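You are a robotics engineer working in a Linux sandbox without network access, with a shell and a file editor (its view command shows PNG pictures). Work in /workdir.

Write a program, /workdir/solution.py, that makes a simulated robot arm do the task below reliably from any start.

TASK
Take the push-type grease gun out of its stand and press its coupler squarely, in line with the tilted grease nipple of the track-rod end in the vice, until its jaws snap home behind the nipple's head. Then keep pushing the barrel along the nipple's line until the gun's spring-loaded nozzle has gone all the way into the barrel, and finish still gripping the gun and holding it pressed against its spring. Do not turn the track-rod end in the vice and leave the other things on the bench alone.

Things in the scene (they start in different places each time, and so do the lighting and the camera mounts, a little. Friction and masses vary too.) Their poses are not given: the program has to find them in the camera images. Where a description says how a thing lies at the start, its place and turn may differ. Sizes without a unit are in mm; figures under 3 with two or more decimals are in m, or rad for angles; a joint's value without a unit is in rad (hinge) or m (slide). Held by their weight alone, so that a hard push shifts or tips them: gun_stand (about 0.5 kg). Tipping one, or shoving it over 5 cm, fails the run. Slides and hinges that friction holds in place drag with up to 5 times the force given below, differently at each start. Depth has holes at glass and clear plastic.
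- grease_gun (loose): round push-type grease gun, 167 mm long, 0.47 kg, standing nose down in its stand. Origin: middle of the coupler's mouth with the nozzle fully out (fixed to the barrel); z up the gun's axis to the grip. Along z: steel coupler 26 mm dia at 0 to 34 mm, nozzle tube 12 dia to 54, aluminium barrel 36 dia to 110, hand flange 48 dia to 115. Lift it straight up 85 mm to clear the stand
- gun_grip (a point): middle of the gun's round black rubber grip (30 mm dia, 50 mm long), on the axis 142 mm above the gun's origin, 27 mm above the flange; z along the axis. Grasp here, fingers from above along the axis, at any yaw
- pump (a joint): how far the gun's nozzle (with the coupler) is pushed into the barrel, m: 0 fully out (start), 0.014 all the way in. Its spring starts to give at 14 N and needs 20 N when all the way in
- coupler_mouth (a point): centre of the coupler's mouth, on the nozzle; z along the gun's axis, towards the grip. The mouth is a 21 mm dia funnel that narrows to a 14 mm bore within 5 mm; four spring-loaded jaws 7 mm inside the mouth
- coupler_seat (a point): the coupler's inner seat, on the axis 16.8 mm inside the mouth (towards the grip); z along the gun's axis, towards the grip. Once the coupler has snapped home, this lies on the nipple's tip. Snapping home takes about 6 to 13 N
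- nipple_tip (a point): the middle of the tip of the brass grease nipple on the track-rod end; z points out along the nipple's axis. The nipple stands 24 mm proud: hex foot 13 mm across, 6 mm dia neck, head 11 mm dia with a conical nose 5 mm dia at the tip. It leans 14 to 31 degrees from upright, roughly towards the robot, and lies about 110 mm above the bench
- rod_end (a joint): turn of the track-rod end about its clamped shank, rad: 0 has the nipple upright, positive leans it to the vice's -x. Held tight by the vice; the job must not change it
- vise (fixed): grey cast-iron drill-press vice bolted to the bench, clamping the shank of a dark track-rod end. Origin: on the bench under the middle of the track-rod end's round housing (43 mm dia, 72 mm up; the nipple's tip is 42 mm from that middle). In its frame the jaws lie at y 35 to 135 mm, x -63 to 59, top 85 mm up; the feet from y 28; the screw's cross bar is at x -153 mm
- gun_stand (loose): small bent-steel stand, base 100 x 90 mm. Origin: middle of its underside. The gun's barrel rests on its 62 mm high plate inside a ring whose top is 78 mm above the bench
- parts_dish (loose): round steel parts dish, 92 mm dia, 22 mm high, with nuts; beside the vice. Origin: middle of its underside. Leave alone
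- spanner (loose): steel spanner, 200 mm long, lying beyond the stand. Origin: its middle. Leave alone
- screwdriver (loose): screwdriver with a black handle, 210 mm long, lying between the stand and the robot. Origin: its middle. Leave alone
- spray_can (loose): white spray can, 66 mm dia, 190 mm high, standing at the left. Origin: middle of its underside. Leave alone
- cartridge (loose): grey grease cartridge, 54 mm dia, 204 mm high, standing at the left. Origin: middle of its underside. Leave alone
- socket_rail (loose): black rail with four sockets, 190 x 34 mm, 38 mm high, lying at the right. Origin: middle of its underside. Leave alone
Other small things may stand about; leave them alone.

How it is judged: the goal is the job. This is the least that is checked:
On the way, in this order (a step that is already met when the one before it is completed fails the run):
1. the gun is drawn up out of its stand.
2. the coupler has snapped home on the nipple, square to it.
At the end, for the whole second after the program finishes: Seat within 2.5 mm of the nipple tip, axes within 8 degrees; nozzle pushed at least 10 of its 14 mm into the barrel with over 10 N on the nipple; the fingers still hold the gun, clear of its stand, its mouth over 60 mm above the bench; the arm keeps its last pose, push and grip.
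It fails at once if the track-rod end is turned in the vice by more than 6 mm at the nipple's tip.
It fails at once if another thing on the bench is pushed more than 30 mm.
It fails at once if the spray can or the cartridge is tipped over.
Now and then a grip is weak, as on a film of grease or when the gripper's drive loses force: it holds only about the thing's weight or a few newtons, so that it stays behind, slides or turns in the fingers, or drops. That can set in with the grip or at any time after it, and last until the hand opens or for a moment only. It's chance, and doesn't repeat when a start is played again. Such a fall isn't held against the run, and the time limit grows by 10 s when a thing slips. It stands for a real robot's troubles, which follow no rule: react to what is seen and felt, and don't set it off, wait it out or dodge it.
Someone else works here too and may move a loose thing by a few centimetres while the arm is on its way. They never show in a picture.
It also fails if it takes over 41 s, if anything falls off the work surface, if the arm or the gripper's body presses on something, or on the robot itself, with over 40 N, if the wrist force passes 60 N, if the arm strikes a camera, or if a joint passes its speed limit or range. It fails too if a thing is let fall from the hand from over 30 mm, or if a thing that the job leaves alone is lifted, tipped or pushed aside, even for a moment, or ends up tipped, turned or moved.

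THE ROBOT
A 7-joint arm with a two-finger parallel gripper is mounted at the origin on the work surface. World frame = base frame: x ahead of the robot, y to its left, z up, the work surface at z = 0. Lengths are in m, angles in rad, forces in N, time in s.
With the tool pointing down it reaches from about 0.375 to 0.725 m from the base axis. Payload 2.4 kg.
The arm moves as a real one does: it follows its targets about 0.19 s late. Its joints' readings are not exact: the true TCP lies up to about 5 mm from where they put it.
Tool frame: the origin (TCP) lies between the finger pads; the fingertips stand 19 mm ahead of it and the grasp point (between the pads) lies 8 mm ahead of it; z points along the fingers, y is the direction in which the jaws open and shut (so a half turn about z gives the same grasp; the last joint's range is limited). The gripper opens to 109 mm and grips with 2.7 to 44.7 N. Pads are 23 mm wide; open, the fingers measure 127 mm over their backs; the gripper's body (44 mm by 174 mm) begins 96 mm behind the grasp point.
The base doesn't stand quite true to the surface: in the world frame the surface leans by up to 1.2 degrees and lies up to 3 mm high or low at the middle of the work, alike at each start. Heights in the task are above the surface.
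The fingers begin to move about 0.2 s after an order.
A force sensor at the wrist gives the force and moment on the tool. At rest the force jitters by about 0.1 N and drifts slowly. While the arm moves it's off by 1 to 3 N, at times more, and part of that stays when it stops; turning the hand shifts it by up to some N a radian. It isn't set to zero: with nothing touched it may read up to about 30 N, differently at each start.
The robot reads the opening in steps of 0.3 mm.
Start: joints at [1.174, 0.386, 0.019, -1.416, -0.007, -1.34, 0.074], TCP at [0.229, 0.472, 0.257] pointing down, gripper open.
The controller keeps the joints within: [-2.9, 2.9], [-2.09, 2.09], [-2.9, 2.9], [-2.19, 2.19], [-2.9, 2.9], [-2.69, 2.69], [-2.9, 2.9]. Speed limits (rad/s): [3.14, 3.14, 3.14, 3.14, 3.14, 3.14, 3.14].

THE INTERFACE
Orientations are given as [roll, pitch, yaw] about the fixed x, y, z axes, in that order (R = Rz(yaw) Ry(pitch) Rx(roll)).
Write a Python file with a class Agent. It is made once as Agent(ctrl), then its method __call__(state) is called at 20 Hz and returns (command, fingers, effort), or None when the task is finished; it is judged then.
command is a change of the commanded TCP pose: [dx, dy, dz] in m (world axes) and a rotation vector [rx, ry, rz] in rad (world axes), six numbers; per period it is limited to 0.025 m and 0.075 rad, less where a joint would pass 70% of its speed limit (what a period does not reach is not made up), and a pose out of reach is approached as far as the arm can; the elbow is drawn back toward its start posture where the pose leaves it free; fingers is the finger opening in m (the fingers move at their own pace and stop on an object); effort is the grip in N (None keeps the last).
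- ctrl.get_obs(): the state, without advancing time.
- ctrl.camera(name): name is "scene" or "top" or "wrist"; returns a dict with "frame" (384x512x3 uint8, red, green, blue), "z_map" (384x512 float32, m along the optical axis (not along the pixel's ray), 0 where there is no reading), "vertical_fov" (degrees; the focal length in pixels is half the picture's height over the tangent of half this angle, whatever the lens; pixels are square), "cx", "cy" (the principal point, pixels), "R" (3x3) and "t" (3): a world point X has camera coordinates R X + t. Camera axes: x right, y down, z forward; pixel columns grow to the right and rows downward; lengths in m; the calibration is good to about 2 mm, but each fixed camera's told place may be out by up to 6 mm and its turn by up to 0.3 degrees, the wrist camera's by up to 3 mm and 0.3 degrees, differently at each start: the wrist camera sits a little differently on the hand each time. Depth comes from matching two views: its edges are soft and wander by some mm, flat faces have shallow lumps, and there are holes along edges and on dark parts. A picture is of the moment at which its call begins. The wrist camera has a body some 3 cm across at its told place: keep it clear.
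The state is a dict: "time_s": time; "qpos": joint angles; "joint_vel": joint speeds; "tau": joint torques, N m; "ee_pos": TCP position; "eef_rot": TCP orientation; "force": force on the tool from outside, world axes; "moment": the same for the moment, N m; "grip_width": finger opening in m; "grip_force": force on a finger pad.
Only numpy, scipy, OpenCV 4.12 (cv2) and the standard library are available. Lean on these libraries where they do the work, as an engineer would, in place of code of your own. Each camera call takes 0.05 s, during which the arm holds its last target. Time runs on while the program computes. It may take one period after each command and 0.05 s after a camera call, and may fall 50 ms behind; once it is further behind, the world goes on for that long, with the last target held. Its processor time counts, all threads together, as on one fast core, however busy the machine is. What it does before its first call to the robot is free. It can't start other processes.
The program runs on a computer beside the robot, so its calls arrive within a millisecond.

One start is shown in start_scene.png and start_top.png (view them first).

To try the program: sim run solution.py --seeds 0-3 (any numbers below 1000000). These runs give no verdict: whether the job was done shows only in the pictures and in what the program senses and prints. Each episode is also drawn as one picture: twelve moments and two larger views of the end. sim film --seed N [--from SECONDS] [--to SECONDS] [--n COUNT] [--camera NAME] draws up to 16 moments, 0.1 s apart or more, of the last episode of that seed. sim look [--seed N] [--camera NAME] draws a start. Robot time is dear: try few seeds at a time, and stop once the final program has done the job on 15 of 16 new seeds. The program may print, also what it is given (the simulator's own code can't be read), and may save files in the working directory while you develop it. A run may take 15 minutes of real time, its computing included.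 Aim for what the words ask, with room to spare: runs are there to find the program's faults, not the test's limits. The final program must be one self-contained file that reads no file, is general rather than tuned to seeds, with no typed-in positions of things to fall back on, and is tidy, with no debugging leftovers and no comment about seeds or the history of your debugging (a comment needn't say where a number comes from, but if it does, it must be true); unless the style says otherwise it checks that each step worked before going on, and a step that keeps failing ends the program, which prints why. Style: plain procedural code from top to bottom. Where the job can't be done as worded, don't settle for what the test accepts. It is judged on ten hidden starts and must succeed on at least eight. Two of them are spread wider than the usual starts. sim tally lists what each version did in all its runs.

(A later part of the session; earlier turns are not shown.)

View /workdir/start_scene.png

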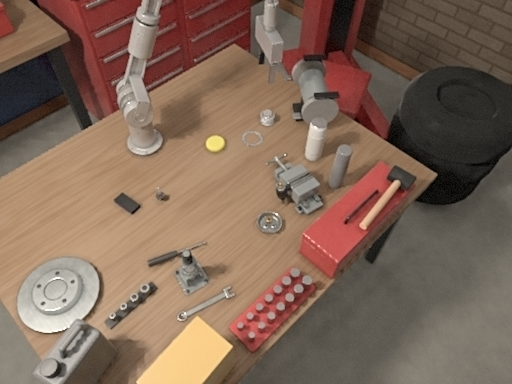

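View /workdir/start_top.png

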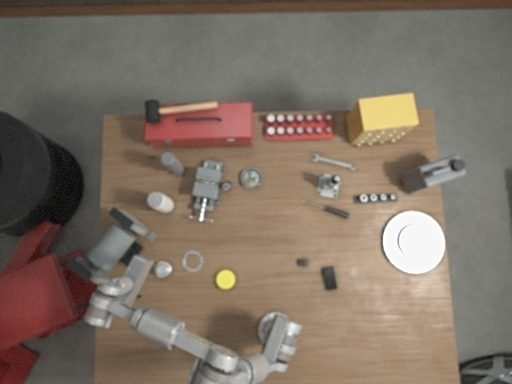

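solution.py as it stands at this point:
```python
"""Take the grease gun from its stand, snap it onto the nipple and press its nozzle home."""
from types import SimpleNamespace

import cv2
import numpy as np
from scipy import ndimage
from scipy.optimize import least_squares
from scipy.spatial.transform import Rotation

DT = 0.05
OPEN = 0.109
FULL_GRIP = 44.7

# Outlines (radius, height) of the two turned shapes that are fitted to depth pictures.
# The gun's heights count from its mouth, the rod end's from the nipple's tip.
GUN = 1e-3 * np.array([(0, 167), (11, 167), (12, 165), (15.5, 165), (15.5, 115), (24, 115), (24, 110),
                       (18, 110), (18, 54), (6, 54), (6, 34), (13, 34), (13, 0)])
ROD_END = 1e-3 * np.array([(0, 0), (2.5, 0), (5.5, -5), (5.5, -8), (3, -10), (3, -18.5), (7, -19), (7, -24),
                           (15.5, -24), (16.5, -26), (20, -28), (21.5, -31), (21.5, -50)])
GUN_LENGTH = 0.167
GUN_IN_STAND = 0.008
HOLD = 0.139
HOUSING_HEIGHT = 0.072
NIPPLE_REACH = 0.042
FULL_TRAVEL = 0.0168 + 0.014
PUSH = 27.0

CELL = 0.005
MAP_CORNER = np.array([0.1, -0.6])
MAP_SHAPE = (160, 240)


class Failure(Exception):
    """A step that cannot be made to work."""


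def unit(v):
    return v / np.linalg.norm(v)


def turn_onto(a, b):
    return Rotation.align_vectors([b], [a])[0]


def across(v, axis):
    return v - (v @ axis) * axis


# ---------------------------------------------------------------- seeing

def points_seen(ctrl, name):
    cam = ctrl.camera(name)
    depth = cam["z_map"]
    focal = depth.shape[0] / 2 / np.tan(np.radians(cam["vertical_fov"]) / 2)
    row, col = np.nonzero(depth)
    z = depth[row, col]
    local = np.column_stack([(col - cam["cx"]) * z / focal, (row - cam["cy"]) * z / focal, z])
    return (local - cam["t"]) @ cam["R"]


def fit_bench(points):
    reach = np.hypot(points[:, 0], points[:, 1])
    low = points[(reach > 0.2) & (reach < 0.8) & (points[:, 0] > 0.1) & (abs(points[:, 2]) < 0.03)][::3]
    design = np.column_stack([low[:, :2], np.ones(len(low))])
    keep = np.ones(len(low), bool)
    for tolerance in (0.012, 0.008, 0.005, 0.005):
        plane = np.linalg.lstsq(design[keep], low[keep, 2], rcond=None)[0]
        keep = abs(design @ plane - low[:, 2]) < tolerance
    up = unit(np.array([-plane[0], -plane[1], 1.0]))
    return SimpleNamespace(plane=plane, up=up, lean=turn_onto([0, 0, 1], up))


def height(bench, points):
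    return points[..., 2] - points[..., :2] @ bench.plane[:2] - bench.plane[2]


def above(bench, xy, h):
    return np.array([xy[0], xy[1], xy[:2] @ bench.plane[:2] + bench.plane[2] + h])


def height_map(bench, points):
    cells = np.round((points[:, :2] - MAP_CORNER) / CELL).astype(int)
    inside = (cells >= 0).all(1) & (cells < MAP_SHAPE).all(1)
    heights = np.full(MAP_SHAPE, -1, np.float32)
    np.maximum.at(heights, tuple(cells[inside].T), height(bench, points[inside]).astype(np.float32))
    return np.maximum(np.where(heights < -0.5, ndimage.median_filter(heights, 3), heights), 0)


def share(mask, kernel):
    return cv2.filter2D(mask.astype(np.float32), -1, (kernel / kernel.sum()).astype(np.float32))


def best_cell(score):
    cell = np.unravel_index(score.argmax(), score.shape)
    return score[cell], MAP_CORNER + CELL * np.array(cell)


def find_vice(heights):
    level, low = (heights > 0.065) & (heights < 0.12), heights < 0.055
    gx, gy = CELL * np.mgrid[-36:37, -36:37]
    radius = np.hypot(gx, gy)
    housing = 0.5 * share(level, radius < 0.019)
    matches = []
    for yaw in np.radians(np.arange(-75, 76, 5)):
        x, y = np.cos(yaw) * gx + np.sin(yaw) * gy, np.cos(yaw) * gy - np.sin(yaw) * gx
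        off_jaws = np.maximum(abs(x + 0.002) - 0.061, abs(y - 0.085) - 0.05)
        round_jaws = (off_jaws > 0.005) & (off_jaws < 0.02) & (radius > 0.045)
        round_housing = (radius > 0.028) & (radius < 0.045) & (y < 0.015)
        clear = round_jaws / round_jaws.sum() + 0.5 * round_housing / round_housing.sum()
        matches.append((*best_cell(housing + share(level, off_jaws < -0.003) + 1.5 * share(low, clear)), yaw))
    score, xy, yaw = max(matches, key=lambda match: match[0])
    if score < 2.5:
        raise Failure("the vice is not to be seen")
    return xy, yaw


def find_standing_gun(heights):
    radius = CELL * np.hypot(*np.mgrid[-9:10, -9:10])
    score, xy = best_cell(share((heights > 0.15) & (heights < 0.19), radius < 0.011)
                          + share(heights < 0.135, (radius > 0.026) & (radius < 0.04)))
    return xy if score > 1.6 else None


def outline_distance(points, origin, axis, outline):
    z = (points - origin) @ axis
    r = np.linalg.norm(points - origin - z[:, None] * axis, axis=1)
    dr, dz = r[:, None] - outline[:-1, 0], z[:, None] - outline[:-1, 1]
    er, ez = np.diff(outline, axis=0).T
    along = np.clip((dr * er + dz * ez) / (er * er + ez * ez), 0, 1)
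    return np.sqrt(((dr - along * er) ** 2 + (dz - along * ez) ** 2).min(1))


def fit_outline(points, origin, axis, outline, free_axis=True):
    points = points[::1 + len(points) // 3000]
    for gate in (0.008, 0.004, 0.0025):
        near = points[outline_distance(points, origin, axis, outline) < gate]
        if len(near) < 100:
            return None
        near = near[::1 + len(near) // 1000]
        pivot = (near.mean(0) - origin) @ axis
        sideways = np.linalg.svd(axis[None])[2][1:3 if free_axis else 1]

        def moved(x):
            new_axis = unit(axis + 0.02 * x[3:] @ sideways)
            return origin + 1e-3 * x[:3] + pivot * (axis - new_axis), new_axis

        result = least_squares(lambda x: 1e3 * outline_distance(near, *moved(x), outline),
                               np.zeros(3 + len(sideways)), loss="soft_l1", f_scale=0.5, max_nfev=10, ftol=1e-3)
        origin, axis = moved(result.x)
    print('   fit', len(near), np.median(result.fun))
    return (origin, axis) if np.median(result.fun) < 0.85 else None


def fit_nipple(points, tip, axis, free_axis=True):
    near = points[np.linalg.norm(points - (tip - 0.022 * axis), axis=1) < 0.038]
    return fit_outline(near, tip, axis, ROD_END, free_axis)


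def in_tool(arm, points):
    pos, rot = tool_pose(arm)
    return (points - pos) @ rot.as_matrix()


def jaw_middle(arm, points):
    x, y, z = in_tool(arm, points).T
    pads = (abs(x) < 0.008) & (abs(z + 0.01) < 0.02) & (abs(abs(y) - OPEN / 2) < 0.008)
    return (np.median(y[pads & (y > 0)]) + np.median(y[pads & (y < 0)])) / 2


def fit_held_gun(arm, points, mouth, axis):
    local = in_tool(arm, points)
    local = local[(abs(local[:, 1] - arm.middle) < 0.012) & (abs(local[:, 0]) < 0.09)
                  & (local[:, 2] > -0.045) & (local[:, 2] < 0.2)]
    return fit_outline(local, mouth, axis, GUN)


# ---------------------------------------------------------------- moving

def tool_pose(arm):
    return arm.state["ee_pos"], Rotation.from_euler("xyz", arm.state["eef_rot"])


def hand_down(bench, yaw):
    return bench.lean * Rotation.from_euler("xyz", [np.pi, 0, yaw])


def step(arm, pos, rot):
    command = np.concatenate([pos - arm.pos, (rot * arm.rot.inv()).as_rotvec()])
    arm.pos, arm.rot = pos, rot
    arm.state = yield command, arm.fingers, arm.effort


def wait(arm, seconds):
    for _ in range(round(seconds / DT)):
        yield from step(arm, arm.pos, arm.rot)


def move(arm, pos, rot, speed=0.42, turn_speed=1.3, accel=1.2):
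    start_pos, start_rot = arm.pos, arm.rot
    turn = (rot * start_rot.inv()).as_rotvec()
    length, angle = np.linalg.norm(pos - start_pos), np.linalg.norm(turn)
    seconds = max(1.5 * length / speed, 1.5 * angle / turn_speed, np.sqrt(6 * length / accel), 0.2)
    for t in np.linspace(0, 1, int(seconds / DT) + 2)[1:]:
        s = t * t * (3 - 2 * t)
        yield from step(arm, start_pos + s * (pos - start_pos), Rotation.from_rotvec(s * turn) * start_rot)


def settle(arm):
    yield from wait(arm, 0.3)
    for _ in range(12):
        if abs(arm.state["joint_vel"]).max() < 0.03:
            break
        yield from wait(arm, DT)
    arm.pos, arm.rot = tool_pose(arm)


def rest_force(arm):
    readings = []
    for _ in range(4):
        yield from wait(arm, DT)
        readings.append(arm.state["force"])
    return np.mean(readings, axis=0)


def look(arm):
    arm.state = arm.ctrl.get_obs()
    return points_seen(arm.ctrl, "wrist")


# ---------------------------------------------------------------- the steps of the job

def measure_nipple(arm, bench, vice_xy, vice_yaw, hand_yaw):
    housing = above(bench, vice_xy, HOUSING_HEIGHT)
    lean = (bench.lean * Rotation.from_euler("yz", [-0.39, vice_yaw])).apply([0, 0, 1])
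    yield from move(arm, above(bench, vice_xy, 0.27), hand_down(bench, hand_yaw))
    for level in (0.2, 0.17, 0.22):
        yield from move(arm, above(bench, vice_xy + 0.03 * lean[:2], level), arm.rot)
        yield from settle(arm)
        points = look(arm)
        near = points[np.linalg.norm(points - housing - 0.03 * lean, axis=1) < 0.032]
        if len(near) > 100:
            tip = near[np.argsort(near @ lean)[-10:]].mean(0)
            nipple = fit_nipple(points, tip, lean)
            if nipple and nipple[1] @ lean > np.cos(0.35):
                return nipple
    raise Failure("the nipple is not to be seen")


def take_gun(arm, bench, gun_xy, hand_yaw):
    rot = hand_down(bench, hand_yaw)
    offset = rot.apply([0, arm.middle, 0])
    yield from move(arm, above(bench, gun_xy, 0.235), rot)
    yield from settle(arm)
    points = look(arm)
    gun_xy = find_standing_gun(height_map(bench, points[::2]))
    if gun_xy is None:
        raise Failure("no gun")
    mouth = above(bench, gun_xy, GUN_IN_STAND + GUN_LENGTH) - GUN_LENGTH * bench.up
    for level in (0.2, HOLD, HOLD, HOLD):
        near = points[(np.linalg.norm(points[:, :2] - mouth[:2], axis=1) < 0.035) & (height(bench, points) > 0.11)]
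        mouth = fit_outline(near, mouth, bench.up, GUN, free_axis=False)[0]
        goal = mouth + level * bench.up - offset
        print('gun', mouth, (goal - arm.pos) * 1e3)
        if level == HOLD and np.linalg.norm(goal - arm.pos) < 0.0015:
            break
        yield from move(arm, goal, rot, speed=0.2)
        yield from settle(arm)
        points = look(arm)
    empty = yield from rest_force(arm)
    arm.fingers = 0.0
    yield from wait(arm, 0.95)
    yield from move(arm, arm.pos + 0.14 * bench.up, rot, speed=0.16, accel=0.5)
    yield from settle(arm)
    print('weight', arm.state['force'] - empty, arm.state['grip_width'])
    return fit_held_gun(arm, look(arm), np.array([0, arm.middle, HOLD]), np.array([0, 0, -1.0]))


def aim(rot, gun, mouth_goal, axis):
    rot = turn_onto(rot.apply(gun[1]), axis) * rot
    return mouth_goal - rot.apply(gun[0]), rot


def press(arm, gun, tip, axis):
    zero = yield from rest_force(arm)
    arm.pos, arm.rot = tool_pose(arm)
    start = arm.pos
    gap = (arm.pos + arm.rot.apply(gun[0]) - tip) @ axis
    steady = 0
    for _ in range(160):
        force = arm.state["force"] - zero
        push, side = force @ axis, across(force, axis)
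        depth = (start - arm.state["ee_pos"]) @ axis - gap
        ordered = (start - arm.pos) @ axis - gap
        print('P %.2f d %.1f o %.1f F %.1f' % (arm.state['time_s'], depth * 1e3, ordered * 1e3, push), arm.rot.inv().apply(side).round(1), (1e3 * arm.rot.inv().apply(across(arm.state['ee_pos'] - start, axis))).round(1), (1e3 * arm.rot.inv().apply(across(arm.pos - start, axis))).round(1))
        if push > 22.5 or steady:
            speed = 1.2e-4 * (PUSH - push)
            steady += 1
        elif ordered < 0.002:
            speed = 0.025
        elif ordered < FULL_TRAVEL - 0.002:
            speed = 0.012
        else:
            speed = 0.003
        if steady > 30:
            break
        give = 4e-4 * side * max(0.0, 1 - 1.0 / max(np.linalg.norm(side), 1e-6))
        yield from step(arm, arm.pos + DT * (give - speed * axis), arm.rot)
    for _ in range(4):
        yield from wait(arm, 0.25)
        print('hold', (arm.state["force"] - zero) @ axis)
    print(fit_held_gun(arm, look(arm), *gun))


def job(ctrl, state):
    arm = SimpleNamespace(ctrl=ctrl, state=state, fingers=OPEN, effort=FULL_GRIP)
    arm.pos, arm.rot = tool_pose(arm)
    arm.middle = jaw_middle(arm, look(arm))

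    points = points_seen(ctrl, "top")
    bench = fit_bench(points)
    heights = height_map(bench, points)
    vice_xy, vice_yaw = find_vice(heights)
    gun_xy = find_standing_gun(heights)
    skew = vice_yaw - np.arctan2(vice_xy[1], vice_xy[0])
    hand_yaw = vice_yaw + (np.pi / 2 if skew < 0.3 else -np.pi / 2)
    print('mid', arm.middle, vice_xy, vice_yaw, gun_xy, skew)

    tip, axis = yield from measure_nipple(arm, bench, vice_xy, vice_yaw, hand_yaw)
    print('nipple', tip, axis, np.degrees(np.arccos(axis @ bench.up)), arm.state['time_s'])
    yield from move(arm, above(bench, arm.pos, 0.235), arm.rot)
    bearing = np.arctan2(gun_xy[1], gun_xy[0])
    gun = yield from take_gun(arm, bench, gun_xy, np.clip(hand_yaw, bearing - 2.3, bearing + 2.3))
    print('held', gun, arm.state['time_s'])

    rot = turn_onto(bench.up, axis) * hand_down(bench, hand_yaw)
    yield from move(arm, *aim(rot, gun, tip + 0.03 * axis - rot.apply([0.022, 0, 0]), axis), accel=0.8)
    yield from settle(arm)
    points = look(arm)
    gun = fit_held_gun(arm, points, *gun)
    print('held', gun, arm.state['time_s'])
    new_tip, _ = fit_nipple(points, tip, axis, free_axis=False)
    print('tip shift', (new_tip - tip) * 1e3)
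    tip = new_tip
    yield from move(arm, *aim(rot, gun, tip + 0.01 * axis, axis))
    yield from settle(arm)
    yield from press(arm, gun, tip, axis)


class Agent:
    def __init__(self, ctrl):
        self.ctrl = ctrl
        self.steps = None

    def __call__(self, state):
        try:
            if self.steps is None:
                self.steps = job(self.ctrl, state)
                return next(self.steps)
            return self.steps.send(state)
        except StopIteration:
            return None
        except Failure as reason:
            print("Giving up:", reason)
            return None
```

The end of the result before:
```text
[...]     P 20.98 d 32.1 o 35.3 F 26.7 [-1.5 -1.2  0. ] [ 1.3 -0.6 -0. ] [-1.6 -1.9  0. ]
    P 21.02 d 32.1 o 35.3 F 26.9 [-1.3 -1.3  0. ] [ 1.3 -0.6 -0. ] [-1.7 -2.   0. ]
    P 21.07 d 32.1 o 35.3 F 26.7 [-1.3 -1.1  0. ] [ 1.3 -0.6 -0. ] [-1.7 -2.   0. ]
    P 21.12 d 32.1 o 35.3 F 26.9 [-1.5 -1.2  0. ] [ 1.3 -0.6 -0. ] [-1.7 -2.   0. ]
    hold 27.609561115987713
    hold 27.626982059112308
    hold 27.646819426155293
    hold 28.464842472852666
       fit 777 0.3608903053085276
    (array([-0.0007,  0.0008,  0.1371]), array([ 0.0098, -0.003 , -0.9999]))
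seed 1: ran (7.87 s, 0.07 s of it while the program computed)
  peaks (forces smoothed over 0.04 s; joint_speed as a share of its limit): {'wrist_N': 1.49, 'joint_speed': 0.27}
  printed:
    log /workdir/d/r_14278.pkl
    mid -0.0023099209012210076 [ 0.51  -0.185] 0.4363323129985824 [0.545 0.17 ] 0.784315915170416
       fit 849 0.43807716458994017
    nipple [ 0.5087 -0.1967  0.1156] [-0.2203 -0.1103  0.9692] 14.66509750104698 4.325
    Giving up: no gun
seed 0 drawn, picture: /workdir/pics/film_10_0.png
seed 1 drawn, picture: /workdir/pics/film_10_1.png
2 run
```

```bash
cd /workdir; cat > lg.py <<'E'
import pickle,sys,numpy as np,cv2
def load(f):
    cams=[];sts=[]
    with open(f,'rb') as h:
        while True:
            try: r=pickle.load(h)
            except Exception: break
            (cams if r[0]=='cam' else sts).append(r[1:])
    return cams,sts
if __name__=='__main__':
    cams,sts=load(f'd/r_{sys.argv[1]}.pkl');ims=[]
    for i,(n,st,c) in enumerate(cams): print(i,n,round(st['time_s'],2),st['ee_pos'].round(3),st['qpos'].round(2))
    for i in sys.argv[2:]:
        n,st,c=cams[int(i)];z=c['z_map'];h=cv2.applyColorMap(np.clip((z-.1)/0.35*255,0,255).astype('u1'),cv2.COLORMAP_TURBO);h[z==0]=0
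        ims.append(np.hstack([c['frame'][...,::-1],h]))
    if ims: cv2.imwrite('pics/a.png',np.vstack(ims))
E
python3 lg.py 14278 2 3
```

View /workdir/pics/a.png

View /workdir/pics/film_10_0.png

```text
0 wrist 0.0 [0.226 0.473 0.255] [ 1.18  0.39  0.02 -1.42 -0.   -1.34  0.08]
1 top 0.05 [0.226 0.473 0.255] [ 1.18  0.39  0.02 -1.42 -0.   -1.34  0.08]
2 wrist 4.33 [ 0.503 -0.191  0.201] [-0.15  0.51 -0.25 -1.41  0.13 -1.25  0.73]
3 wrist 6.53 [0.545 0.169 0.239] [ 0.36  0.5  -0.01 -1.29  0.02 -1.36  1.48]
```

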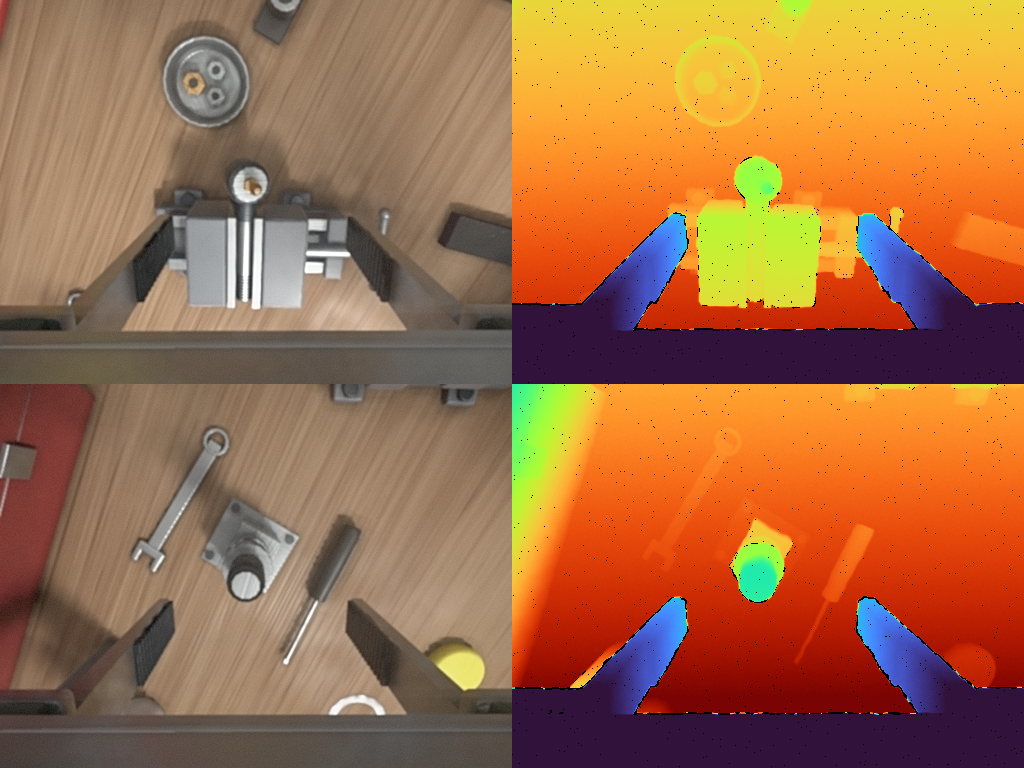

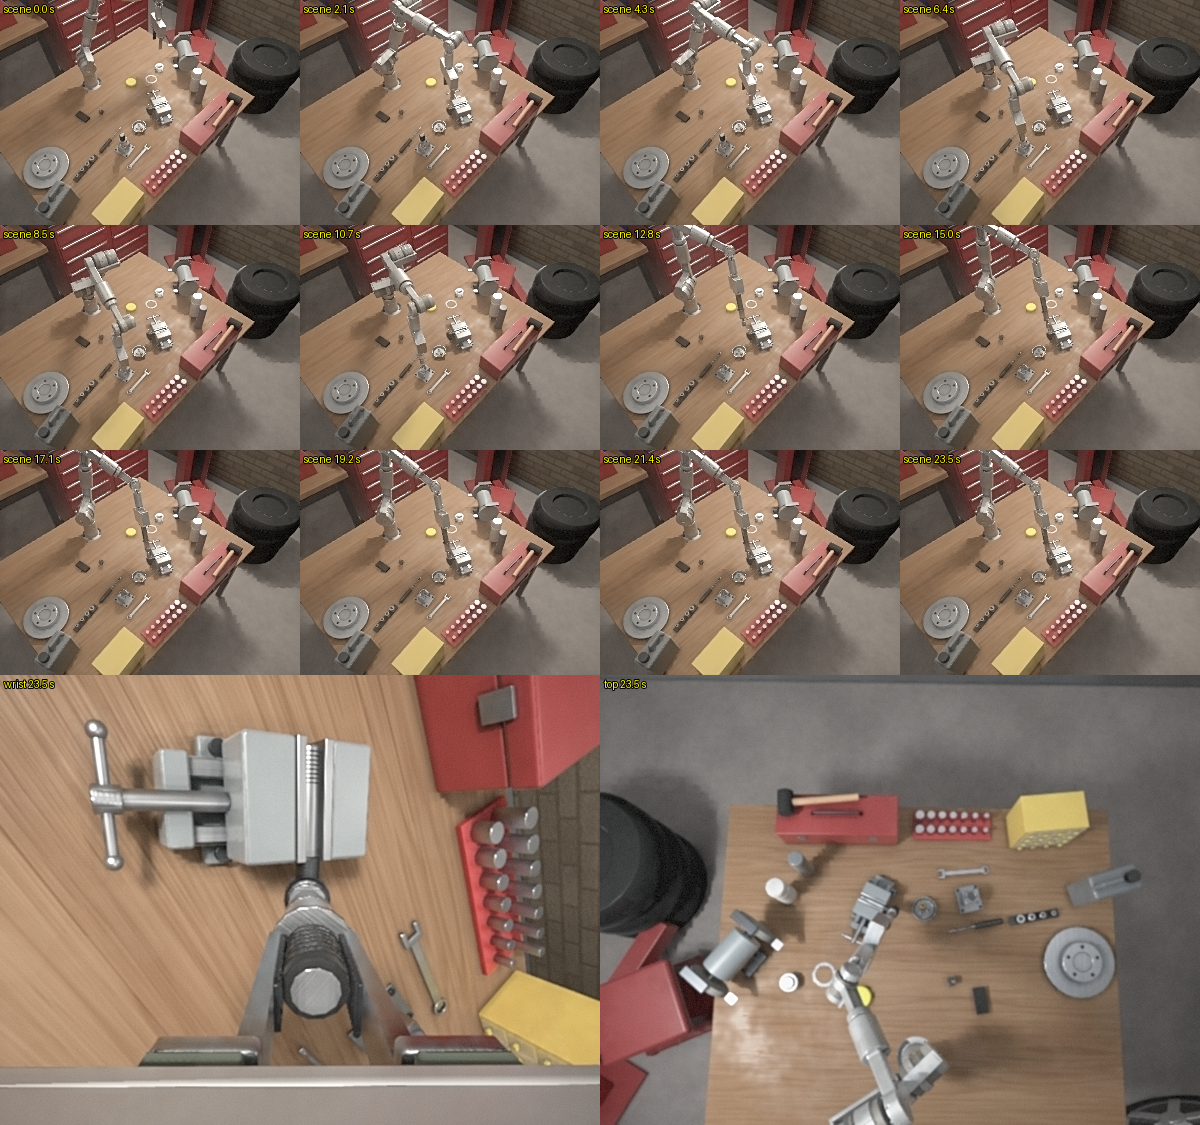

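```bash
cd /workdir; python3 - <<'E'
s=open('solution.py').read()
s=s.replace("height_map(bench, points[::2])","height_map(bench, points[in_tool(arm, points)[:, 2] > 0.025][::2])")
s=s.replace("        print('P %.2f","        if _ % 8 == 0: print('P %.2f")
s=s.replace("elif ordered < FULL_TRAVEL - 0.002:","elif depth < FULL_TRAVEL - 0.004:").replace("speed = 0.003\n","speed = 0.004\n")
s=s.replace("    print('   fit', len(near), np.median(result.fun))\n","")
s=s.replace("if steady > 30","if steady > 16").replace("""    for _ in range(4):
        yield from wait(arm, 0.25)
        print('hold', (arm.state["force"] - zero) @ axis)
""","""    yield from wait(arm, 0.5)
    print('hold', (arm.state["force"] - zero) @ axis, depth)
""")
open('solution.py','w').write(s)
E
cat solution.py harness.py > dev.py; sim run dev.py --seeds 1-8
```

```text
seed 1: ran (21.5 s, 0.1 s of it while the program computed)
  peaks (forces smoothed over 0.04 s; joint_speed as a share of its limit): {'wrist_N': 24.72, 'joint_speed': 0.27}
  printed:
    log /workdir/d/r_14278.pkl
    mid -0.0023099209012210076 [ 0.51  -0.185] 0.4363323129985824 [0.545 0.17 ] 0.784315915170416
    nipple [ 0.5089 -0.1965  0.1158] [-0.2157 -0.1067  0.9706] 14.330777664375136 4.35
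    gun [0.5564 0.1713 0.0144] [ 12.5156  -2.0726 -24.8986]
    gun [0.5566 0.1713 0.0144] [ -1.0769   0.1352 -61.0576]
    gun [0.5564 0.1714 0.0141] [-0.1587  0.3218 -0.4069]
    weight [-0.0327  0.2394 -4.8761] 0.029325000000000004
    held (array([ 0.0013, -0.0034,  0.1381]), array([-0.0106,  0.0079, -0.9999])) 11.1
    held (array([ 0.0014, -0.0033,  0.1381]), array([-0.0107,  0.0075, -0.9999])) 13.75
    tip shift [-0.2952  0.0196  0.7474]
    P 14.70 d -10.5 o -10.5 F 0.0 [ 0.3 -0.2 -0. ] [0. 0. 0.] [0. 0. 0.]
    P 15.10 d -5.5 o -0.5 F 0.8 [ 0.9  0.8 -0. ] [ 0.8 -0.2 -0. ] [-0.  0. -0.]
    P 15.50 d 3.3 o 5.6 F -0.0 [ 0.5  0.  -0. ] [ 0.5  0.5 -0. ] [ 0.  0. -0.]
    P 15.90 d 8.1 o 10.4 F 0.1 [ 0.3  0.3 -0. ] [ 0.8  0.5 -0. ] [ 0.  0. -0.]
    P 16.30 d 11.3 o 15.2 F 7.3 [-0.5  0.2  0. ] [ 2.3  1.1 -0. ] [ 0.  0. -0.]
    P 16.70 d 14.4 o 20.0 F 16.2 [-1.1 -0.6  0. ] [ 3.5  2.  -0. ] [-0. -0.  0.]
    P 17.10 d 19.6 o 24.8 F 16.1 [-1.5 -1.3  0. ] [ 2.7  1.3 -0. ] [-0.1 -0.1  0. ]
    P 17.50 d 24.0 o 29.6 F 17.9 [-1.4 -1.3  0. ] [ 2.8  1.3 -0. ] [-0.2 -0.2  0. ]
    P 17.90 d 28.3 o 33.6 F 19.9 [-2.  -1.4  0. ] [ 2.9  1.3 -0. ] [-0.3 -0.3  0. ]
    P 18.30 d 30.4 o 35.2 F 20.9 [-1.6 -1.   0. ] [ 2.9  1.3 -0. ] [-0.5 -0.4  0. ]
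    P 18.70 d 31.9 o 36.8 F 21.6 [-1.7 -1.   0. ] [ 2.9  1.3 -0. ] [-0.6 -0.4  0. ]
    P 19.10 d 32.2 o 37.5 F 25.9 [-2.2 -1.   0. ] [ 3.4  1.3 -0. ] [-0.7 -0.5  0. ]
    P 19.50 d 32.3 o 37.5 F 28.0 [-2.2 -0.9  0. ] [ 3.5  1.3 -0. ] [-0.9 -0.6  0. ]
    hold 29.0014053519846 0.03229784058075534
    (array([-0.0017, -0.0031,  0.1378]), array([ 0.0129,  0.0068, -0.9999]))
seed 2: ran (20.28 s, 0.08 s of it while the program computed)
  peaks (forces smoothed over 0.04 s; joint_speed as a share of its limit): {'wrist_N': 22.53, 'joint_speed': 0.34}
  printed:
    log /workdir/d/r_3921.pkl
    mid 0.0001469978096581212 [0.57  0.185] -0.3490658503988659 [ 0.62 -0.18] -0.6629010028267748
    nipple [0.5511 0.1903 0.1151] [-0.3865  0.1372  0.912 ] 25.160511294684408 2.7833
    gun [ 0.6199 -0.1729  0.0081] [  2.0748   5.8702 -25.776 ]
    gun [ 0.6198 -0.1732  0.0082] [ -1.0889   1.3011 -60.7856]
    gun [ 0.6198 -0.1731  0.0082] [-0.0557 -0.3205 -0.2227]
    weight [-0.5092 -0.3792 -5.1818] 0.029325000000000004
    held (array([-0.0001,  0.001 ,  0.1378]), array([-0.0004, -0.0063, -1.    ])) 9.5333
    held (array([0.0003, 0.0012, 0.1376]), array([-0.0034, -0.0082, -1.    ])) 12.2333
    tip shift [ 1.9421 -0.2061  0.7019]
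    P 13.78 d -10.5 o -10.5 F -0.2 [ 0. -0.  0.] [0. 0. 0.] [0. 0. 0.]
    P 14.18 d -5.8 o -0.5 F 0.2 [ 0.4  0.5 -0. ] [ 1.3  1.2 -0. ] [-0.  0.  0.]
    P 14.58 d 3.7 o 6.2 F 0.2 [ 0.7 -0.5  0. ] [ 0.1  0.1 -0. ] [0. 0. 0.]
    P 14.98 d 8.9 o 11.0 F 2.3 [-0.5 -1.2  0. ] [-0.2 -0.4  0. ] [0. 0. 0.]
    P 15.38 d 11.8 o 15.8 F 14.3 [-0.1 -1.7  0. ] [ 1.7  0.2 -0. ] [-0.  -0.1  0. ]
    P 15.78 d 17.2 o 20.6 F 15.6 [-0.8 -1.9  0. ] [ 0.6 -0.3  0. ] [-0.  -0.1  0. ]
    P 16.18 d 20.9 o 25.4 F 17.0 [-1.6 -2.4  0. ] [ 1.3 -0.1 -0. ] [-0.2 -0.4  0. ]
    P 16.58 d 25.3 o 30.2 F 19.0 [-1.7 -2.6  0. ] [ 1.3 -0.1 -0. ] [-0.3 -0.6  0. ]
    P 16.98 d 29.1 o 33.0 F 20.0 [-2.  -2.7  0. ] [ 1.3 -0.3 -0. ] [-0.6 -0.9  0. ]
    P 17.38 d 30.7 o 34.6 F 21.0 [-1.8 -2.9  0. ] [ 1.2 -0.3  0. ] [-0.8 -1.2  0. ]
    P 17.78 d 31.5 o 35.7 F 25.2 [-2.3 -3.   0. ] [ 1.5 -0.4  0. ] [-1.  -1.5  0. ]
    P 18.18 d 31.5 o 35.8 F 25.9 [-2.2 -2.6  0. ] [ 1.4 -0.5  0. ] [-1.3 -1.8  0. ]
    hold 26.758626637113125 0.03154279009575703
    (array([-0.0022,  0.0006,  0.1373]), array([ 0.0171, -0.0047, -0.9998]))
seed 3: ran (20.94 s, 0.09 s of it while the program computed)
  peaks (forces smoothed over 0.04 s; joint_speed as a share of its limit): {'wrist_N': 25.02, 'joint_speed': 0.43}
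  printed:
    log /workdir/d/r_47004.pkl
    mid -0.00014711991746059125 [ 0.55  -0.115] 0.08726646259971647 [0.53 0.23] 0.2933878044750235
    nipple [ 0.5417 -0.1039  0.1164] [-0.2618 -0.0183  0.9649] 16.14667378686456 4.1417
    gun [0.5315 0.2395 0.0161] [  6.0711   8.5798 -29.6635]
    gun [0.5319 0.2398 0.0161] [ -1.0647   0.0786 -60.9444]
    gun [0.5321 0.2399 0.016 ] [ 0.2252  0.1087 -0.119 ]
    weight [ 0.0375  0.3449 -5.5223] 0.029325000000000004
    held (array([ 0.0015, -0.0001,  0.1413]), array([-0.0084, -0.0015, -1.    ])) 10.8417
    held (array([ 0.0017, -0.0003,  0.1412]), array([-0.0094,  0.0002, -1.    ])) 13.4917
    tip shift [-0.4664 -0.0597 -0.2464]
    P 14.44 d -10.6 o -10.6 F 0.0 [-0.  0.  0.] [0. 0. 0.] [0. 0. 0.]
    P 14.84 d -4.5 o -0.6 F 0.3 [-0.6 -0.6  0. ] [-1.1 -0.5  0. ] [ 0. -0.  0.]
    P 15.24 d 4.3 o 6.1 F 0.9 [-0.  -0.4 -0. ] [-1.2 -0.5  0. ] [ 0. -0.  0.]
    P 15.64 d 9.1 o 10.9 F 2.7 [ 0.4  0.7 -0. ] [-1.1 -0.1  0. ] [-0. -0.  0.]
    P 16.04 d 13.4 o 15.7 F 4.7 [-0.6 -0.4  0. ] [-1.5  0.4  0. ] [-0. -0.  0.]
    P 16.44 d 17.5 o 20.5 F 15.3 [ 1.  -1.3 -0. ] [-1.9 -0.4  0. ] [ 0. -0. -0.]
    P 16.84 d 21.2 o 25.3 F 16.9 [ 1.8 -1.4 -0. ] [-2.6 -0.4  0. ] [ 0.1 -0.1 -0. ]
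    P 17.24 d 25.6 o 30.1 F 19.0 [ 1.6 -1.4 -0. ] [-2.8 -0.4  0. ] [ 0.3 -0.3 -0. ]
    P 17.64 d 29.4 o 32.9 F 20.6 [ 2.  -1.4 -0. ] [-2.9 -0.5  0. ] [ 0.5 -0.4 -0. ]
    P 18.04 d 30.9 o 34.5 F 21.4 [ 1.7 -1.6 -0. ] [-2.9 -0.5  0. ] [ 0.7 -0.6 -0. ]
    P 18.44 d 31.8 o 35.6 F 25.1 [ 2.1 -1.8 -0. ] [-3.2 -0.5  0. ] [ 0.8 -0.7 -0. ]
    P 18.84 d 31.9 o 35.6 F 27.5 [ 2.2 -1.9 -0. ] [-3.3 -0.6  0. ] [ 1.  -0.9 -0. ]
    hold 29.63220039967577 0.03188840971093383
    (array([ 0.0055, -0.0003,  0.1409]), array([-0.038 , -0.0006, -0.9993]))
seed 4: ran (20.75 s, 0.1 s of it while the program computed)
  peaks (forces smoothed over 0.04 s; joint_speed as a share of its limit): {'wrist_N': 22.04, 'joint_speed': 0.33}
  printed:
    log /workdir/d/r_117943.pkl
    mid -0.00038292651039127656 [0.59  0.235] -0.3490658503988659 [ 0.545 -0.2  ] -0.7281102402487586
    nipple [0.5766 0.2443 0.1147] [-0.3536  0.1412  0.9247] 23.456272970337537 2.75
    gun [ 0.5485 -0.1915  0.0074] [  6.6035   6.5057 -17.103 ]
    gun [ 0.5485 -0.1912  0.0074] [ -1.2314   1.6799 -60.9862]
    gun [ 0.549  -0.1914  0.0074] [ 0.4445 -0.7275 -0.2467]
    weight [-0.1855 -0.2314 -4.6747] 0.029325000000000004
    held (array([-0.0001, -0.0003,  0.1379]), array([-0.0009,  0.0006, -1.    ])) 9.65
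    held (array([-0.0008, -0.0015,  0.1379]), array([ 0.0042,  0.0068, -1.    ])) 12.45
    tip shift [ 1.5239 -0.8187  0.37  ]
    P 14.00 d -10.0 o -10.0 F 0.1 [0. 0. 0.] [0. 0. 0.] [0. 0. 0.]
    P 14.40 d -5.4 o -0.0 F -0.5 [-0.4  0.6  0. ] [1.2 1.1 0. ] [-0.  0.  0.]
    P 14.80 d 3.7 o 6.1 F -0.1 [-0.8  0.4 -0. ] [0.1 0.1 0. ] [-0.  0. -0.]
    P 15.20 d 8.7 o 10.9 F 0.1 [-0.7 -0.  -0. ] [ 0.1 -0.2 -0. ] [-0.  0. -0.]
    P 15.60 d 11.8 o 15.7 F 12.2 [-0.1 -1.5 -0. ] [ 1.8 -0.1  0. ] [-0.  -0.1 -0. ]
    P 16.00 d 17.2 o 20.5 F 11.7 [-0.9 -1.4 -0. ] [ 0.7 -0.   0. ] [-0.1 -0.1 -0. ]
    P 16.40 d 20.5 o 25.3 F 16.6 [-1.3 -2.  -0. ] [ 1.8 -0.2  0. ] [-0.2 -0.3 -0. ]
    P 16.80 d 24.8 o 30.1 F 18.2 [-1.4 -2.  -0. ] [ 2.  -0.2  0. ] [-0.3 -0.5 -0. ]
    P 17.20 d 28.9 o 33.3 F 20.1 [-1.5 -2.4 -0. ] [ 2.  -0.3  0. ] [-0.4 -0.7 -0. ]
    P 17.60 d 30.5 o 34.9 F 20.4 [-1.4 -1.9 -0. ] [ 2.  -0.4  0. ] [-0.6 -0.9 -0. ]
    P 18.00 d 31.9 o 36.5 F 21.0 [-1.2 -2.3 -0. ] [ 2.  -0.4  0. ] [-0.7 -1.1 -0. ]
    P 18.40 d 32.2 o 37.0 F 24.8 [-2.  -2.3 -0. ] [ 2.4 -0.5  0. ] [-0.9 -1.4 -0. ]
    P 18.80 d 32.2 o 37.1 F 25.0 [-1.9 -2.1 -0. ] [ 2.3 -0.6  0. ] [-1.1 -1.6 -0. ]
    hold 25.63197187769486 0.032203313893743694
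    (array([-0.0045, -0.0012,  0.1373]), array([ 0.0321,  0.0066, -0.9995]))
seed 5: ran (19.31 s, 0.11 s of it while the program computed)
  peaks (forces smoothed over 0.04 s; joint_speed as a share of its limit): {'wrist_N': 22.43, 'joint_speed': 0.33}
  printed:
    log /workdir/d/r_21954.pkl
    mid 0.0004964568548311496 [0.6   0.125] -0.17453292519943295 [ 0.64  -0.215] -0.3799283143892004
    nipple [0.5946 0.1348 0.116 ] [-0.2391  0.0335  0.9704] 14.798514638468806 3.0083
    gun [ 0.6461 -0.2104  0.007 ] [  8.4646   3.9258 -23.2317]
    gun [ 0.6462 -0.2104  0.007 ] [ -1.4335   0.2762 -60.3224]
    gun [ 0.6464 -0.2102  0.0071] [ 0.2009 -0.0148 -0.2268]
    weight [-0.2333  0.0202 -4.5226] 0.029325000000000004
    held (array([0.0005, 0.0005, 0.1379]), array([-0.0002, -0.0004, -1.    ])) 9.6083
    held (array([0.0003, 0.0002, 0.1377]), array([ 0.0003,  0.0007, -1.    ])) 11.7583
    tip shift [1.1707 0.0418 0.1561]
    P 12.71 d -10.3 o -10.3 F -0.0 [-0.2 -0.2 -0. ] [0. 0. 0.] [0. 0. 0.]
    P 13.11 d -5.6 o -0.3 F -0.7 [ 0.3 -0.2 -0. ] [1.1 1.3 0. ] [ 0. -0.  0.]
    P 13.51 d 3.6 o 5.8 F -0.1 [-0.1  0.1  0. ] [0.5 0.1 0. ] [ 0. -0.  0.]
    P 13.91 d 8.5 o 10.6 F 1.0 [-0.5  0.4  0. ] [-0.1 -0.  -0. ] [-0. -0.  0.]
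    P 14.31 d 11.9 o 15.4 F 11.0 [-0.2 -0.7 -0. ] [0.9 0.7 0. ] [-0. -0. -0.]
    P 14.71 d 17.1 o 20.2 F 12.5 [-0.6 -1.8 -0. ] [ 0.5 -0.   0. ] [-0. -0. -0.]
    P 15.11 d 20.4 o 25.0 F 16.7 [-0.9 -3.2 -0. ] [0.8 0.2 0. ] [-0.1 -0.3 -0. ]
    P 15.51 d 24.8 o 29.8 F 18.1 [-1.1 -3.  -0. ] [0.8 0.1 0. ] [-0.2 -0.6 -0. ]
    P 15.91 d 28.7 o 33.0 F 20.3 [-0.9 -3.4 -0. ] [0.8 0.1 0. ] [-0.3 -1.  -0. ]
    P 16.31 d 30.4 o 34.6 F 20.7 [-1.1 -2.7 -0. ] [0.7 0.  0. ] [-0.4 -1.3 -0. ]
    P 16.71 d 31.4 o 36.1 F 24.0 [-0.7 -2.9 -0. ] [ 0.7 -0.1  0. ] [-0.6 -1.6 -0. ]
    P 17.11 d 31.5 o 36.1 F 26.0 [-1.2 -3.4 -0. ] [ 0.7 -0.1  0. ] [-0.7 -2.  -0. ]
    hold 25.565938945403733 0.03147761714762307
    (array([-0.001 ,  0.0007,  0.1375]), array([ 0.011 , -0.002 , -0.9999]))
seed 6: ran (20.53 s, 0.13 s of it while the program computed)
  peaks (forces smoothed over 0.04 s; joint_speed as a share of its limit): {'wrist_N': 21.54, 'joint_speed': 0.36}
  printed:
    log /workdir/d/r_50939.pkl
    mid 0.0005925580321535506 [0.515 0.25 ] -0.08726646259971647 [ 0.55  -0.135] -0.5391958579981284
    nipple [0.5077 0.255  0.1215] [-0.2633  0.0283  0.9643] 16.12115364488911 2.5833
    gun [ 0.5547 -0.1282  0.0123] [  5.1719   5.6646 -25.9234]
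    gun [ 0.5548 -0.1283  0.0124] [  0.0019   1.5943 -61.5276]
    gun [ 0.5551 -0.1282  0.0123] [ 0.3222 -0.5186 -0.2   ]
    weight [ 0.0575  0.0084 -5.4985] 0.029325000000000004
    held (array([0.0002, 0.0004, 0.1379]), array([-0.0028,  0.0016, -1.    ])) 9.7833
    held (array([0.0002, 0.0006, 0.1378]), array([-0.0032, -0.0015, -1.    ])) 12.4333
    tip shift [ 0.2674 -0.4362  0.2023]
    P 13.98 d -10.1 o -10.1 F 0.0 [ 0.1 -0.  -0. ] [0. 0. 0.] [0. 0. 0.]
    P 14.38 d -5.5 o -0.1 F 0.5 [ 0.2 -0.5  0. ] [ 0.9  1.1 -0. ] [-0.  0. -0.]
    P 14.78 d 3.6 o 6.0 F 0.2 [ 0.6 -0.3 -0. ] [ 0.2  0.1 -0. ] [ 0. -0. -0.]
    P 15.18 d 8.5 o 10.8 F 0.5 [ 0.4 -0.3 -0. ] [-0.  -0.1  0. ] [ 0.  0. -0.]
    P 15.58 d 12.0 o 15.6 F 11.6 [-0.  -1.6  0. ] [ 0.4  0.7 -0. ] [ 0.  -0.1  0. ]
    P 15.98 d 17.2 o 20.4 F 11.8 [ 0.1 -1.6  0. ] [ 0.4 -0.1 -0. ] [ 0.  -0.1  0. ]
    P 16.38 d 20.5 o 25.2 F 17.3 [-0.6 -2.6  0. ] [ 0.9  0.3 -0. ] [-0.  -0.3  0. ]
    P 16.78 d 24.9 o 30.0 F 18.5 [-1.  -2.6  0. ] [ 1.   0.2 -0. ] [-0.1 -0.5  0. ]
    P 17.18 d 29.0 o 33.2 F 20.5 [-0.3 -3.1  0. ] [ 1.   0.1 -0. ] [-0.2 -0.8  0. ]
    P 17.58 d 30.7 o 34.8 F 20.7 [-0.5 -2.8  0. ] [ 1.  0. -0.] [-0.2 -1.2  0. ]
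    P 17.98 d 31.5 o 36.0 F 24.7 [-0.6 -3.5  0. ] [ 1.2  0.  -0. ] [-0.3 -1.5  0. ]
    P 18.38 d 31.6 o 36.1 F 25.6 [-1.  -3.5  0. ] [ 1.2 -0.1 -0. ] [-0.4 -1.9  0. ]
    hold 26.189993906418053 0.031598275535892645
    (array([-0.0013,  0.0005,  0.1375]), array([ 0.0087,  0.0002, -1.    ]))
seed 7: ran (19.53 s, 0.13 s of it while the program computed)
  peaks (forces smoothed over 0.04 s; joint_speed as a share of its limit): {'wrist_N': 23.74, 'joint_speed': 0.39}
  printed:
    log /workdir/d/r_27852.pkl
    mid -0.0010492310885893245 [ 0.435 -0.065] -0.2617993877991494 [0.455 0.265] -0.11347155367738482
    nipple [ 0.422  -0.0562  0.1152] [-0.3524  0.083   0.9322] 22.026512575519085 3.8333
    gun [0.4574 0.2726 0.0159] [  5.6795   6.3253 -26.1016]
    gun [0.4574 0.2728 0.016 ] [ -0.7435  -0.2537 -60.9021]
    gun [0.4576 0.2731 0.0162] [0.2813 0.3025 0.0244]
    weight [-0.3731  0.0403 -5.5354] 0.029325000000000004
    held (array([ 0.0009, -0.0006,  0.138 ]), array([-0.0012, -0.0036, -1.    ])) 10.4833
    held (array([ 0.0011, -0.001 ,  0.138 ]), array([-0.0024, -0.0006, -1.    ])) 12.4833
    tip shift [ 0.7829 -0.5916 -0.4742]
    P 13.43 d -9.9 o -9.9 F 0.0 [-0.3  0.   0. ] [0. 0. 0.] [0. 0. 0.]
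    P 13.83 d -4.2 o 0.1 F 0.3 [ 0.2 -0.1 -0. ] [-0.5  0.2  0. ] [ 0. -0.  0.]
    P 14.23 d 4.1 o 6.2 F 0.3 [-0.2 -0.6 -0. ] [-0.8  0.1  0. ] [-0. -0. -0.]
    P 14.63 d 8.8 o 11.0 F 5.2 [ 0.1 -1.7 -0. ] [-0.9  0.   0. ] [-0. -0. -0.]
    P 15.03 d 13.7 o 15.8 F 0.1 [ 0.2 -0.1 -0. ] [-0.6  0.5  0. ] [ 0.  -0.1 -0. ]
    P 15.43 d 17.5 o 20.6 F 15.7 [ 0.6 -2.9 -0. ] [-0.9  0.5  0. ] [ 0.  -0.2 -0. ]
    P 15.83 d 22.1 o 25.4 F 17.3 [ 0.6 -2.8 -0. ] [-1.1  0.5  0. ] [ 0.1 -0.5 -0. ]
    P 16.23 d 26.7 o 30.2 F 19.2 [ 0.5 -3.1 -0. ] [-1.1  0.5  0. ] [ 0.1 -0.8 -0. ]
    P 16.63 d 30.0 o 32.2 F 20.9 [ 0.4 -3.  -0. ] [-1.   0.4  0. ] [ 0.2 -1.2 -0. ]
    P 17.03 d 31.1 o 33.3 F 27.8 [ 0.3 -3.8 -0. ] [-1.   0.5  0. ] [ 0.2 -1.5 -0. ]
    P 17.43 d 31.1 o 33.2 F 27.5 [ 0.1 -3.5 -0. ] [-1.   0.3  0. ] [ 0.3 -1.9 -0. ]
    hold 26.99200353582486 0.031084999177146765
    (array([ 0.0017, -0.0017,  0.1377]), array([-0.0079,  0.005 , -1.    ]))
seed 8: ran (19.42 s, 0.12 s of it while the program computed)
  peaks (forces smoothed over 0.04 s; joint_speed as a share of its limit): {'wrist_N': 22.26, 'joint_speed': 0.46}
  printed:
    log /workdir/d/r_2417.pkl
    mid -0.0013158904189017363 [0.56 0.16] 0.2617993877991494 [ 0.615 -0.085] -0.01650027120596198
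    nipple [0.5468 0.1631 0.1172] [-0.3581 -0.0984  0.9285] 22.464544186029197 2.825
    gun [ 0.619  -0.0812  0.0107] [  8.1652   3.3715 -26.4473]
    gun [ 0.6186 -0.0813  0.0107] [ -1.8212   0.8374 -60.8655]
    gun [ 0.6189 -0.0812  0.0106] [ 0.4619  0.5192 -0.1933]
    weight [-0.5228  0.4457 -5.3571] 0.029325000000000004
    held (array([ 0.    , -0.0009,  0.1381]), array([-0.0014, -0.0043, -1.    ])) 9.275
    held (array([ 0.0001, -0.001 ,  0.138 ]), array([-0.0021, -0.0032, -1.    ])) 11.625
    tip shift [ 0.5401  0.1921 -0.3054]
    P 12.93 d -9.4 o -9.4 F -0.1 [ 0.2  0.  -0. ] [0. 0. 0.] [0. 0. 0.]
    P 13.32 d -4.6 o 0.6 F 0.3 [ 0.7  0.  -0. ] [ 0.3  2.  -0. ] [-0. -0.  0.]
    P 13.72 d 4.0 o 6.7 F -0.0 [ 0.5 -0.9  0. ] [ 0.3  1.2 -0. ] [-0. -0.  0.]
    P 14.12 d 9.0 o 11.5 F 1.6 [ 0.3 -1.3  0. ] [ 0.1  0.4 -0. ] [-0. -0.  0.]
    P 14.53 d 12.7 o 16.3 F 6.6 [ 0.4 -1.4  0. ] [ 0.1  1.3 -0. ] [ 0.  -0.2  0. ]
    P 14.93 d 17.5 o 21.1 F 13.4 [ 0.3 -3.1  0. ] [-0.1  0.7 -0. ] [ 0.  -0.2  0. ]
    P 15.32 d 21.2 o 25.9 F 16.8 [ 0.5 -3.9  0. ] [-0.1  0.9 -0. ] [ 0.1 -0.7  0. ]
    P 15.72 d 25.7 o 30.7 F 19.0 [ 0.2 -3.9  0. ] [-0.2  0.8 -0. ] [ 0.2 -1.1  0. ]
    P 16.12 d 29.5 o 33.5 F 20.3 [ 0.5 -3.9  0. ] [-0.2  0.6 -0. ] [ 0.2 -1.6  0. ]
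    P 16.52 d 31.0 o 35.1 F 21.1 [ 0.8 -4.1  0. ] [-0.1  0.6 -0. ] [ 0.2 -2.1  0. ]
    P 16.93 d 31.9 o 36.2 F 26.0 [ 0.5 -4.3  0. ] [-0.2  0.5 -0. ] [ 0.3 -2.5  0. ]
    P 17.32 d 31.9 o 36.2 F 26.4 [ 0.7 -4.1  0. ] [-0.2  0.4 -0. ] [ 0.4 -3.1  0. ]
    hold 25.765555235975338 0.03193892297730611
    (array([ 0.0008, -0.0007,  0.1378]), array([-0.0079, -0.0047, -1.    ]))
seed 1 drawn, picture: /workdir/pics/film_18_1.png
seed 2 drawn, picture: /workdir/pics/film_18_2.png
seed 3 drawn, picture: /workdir/pics/film_18_3.png
seed 4 drawn, picture: /workdir/pics/film_18_4.png
seed 5 drawn, picture: /workdir/pics/film_18_5.png
seed 6 drawn, picture: /workdir/pics/film_18_6.png
seed 7 drawn, picture: /workdir/pics/film_18_7.png
seed 8 drawn, picture: /workdir/pics/film_18_8.png
8 run
```

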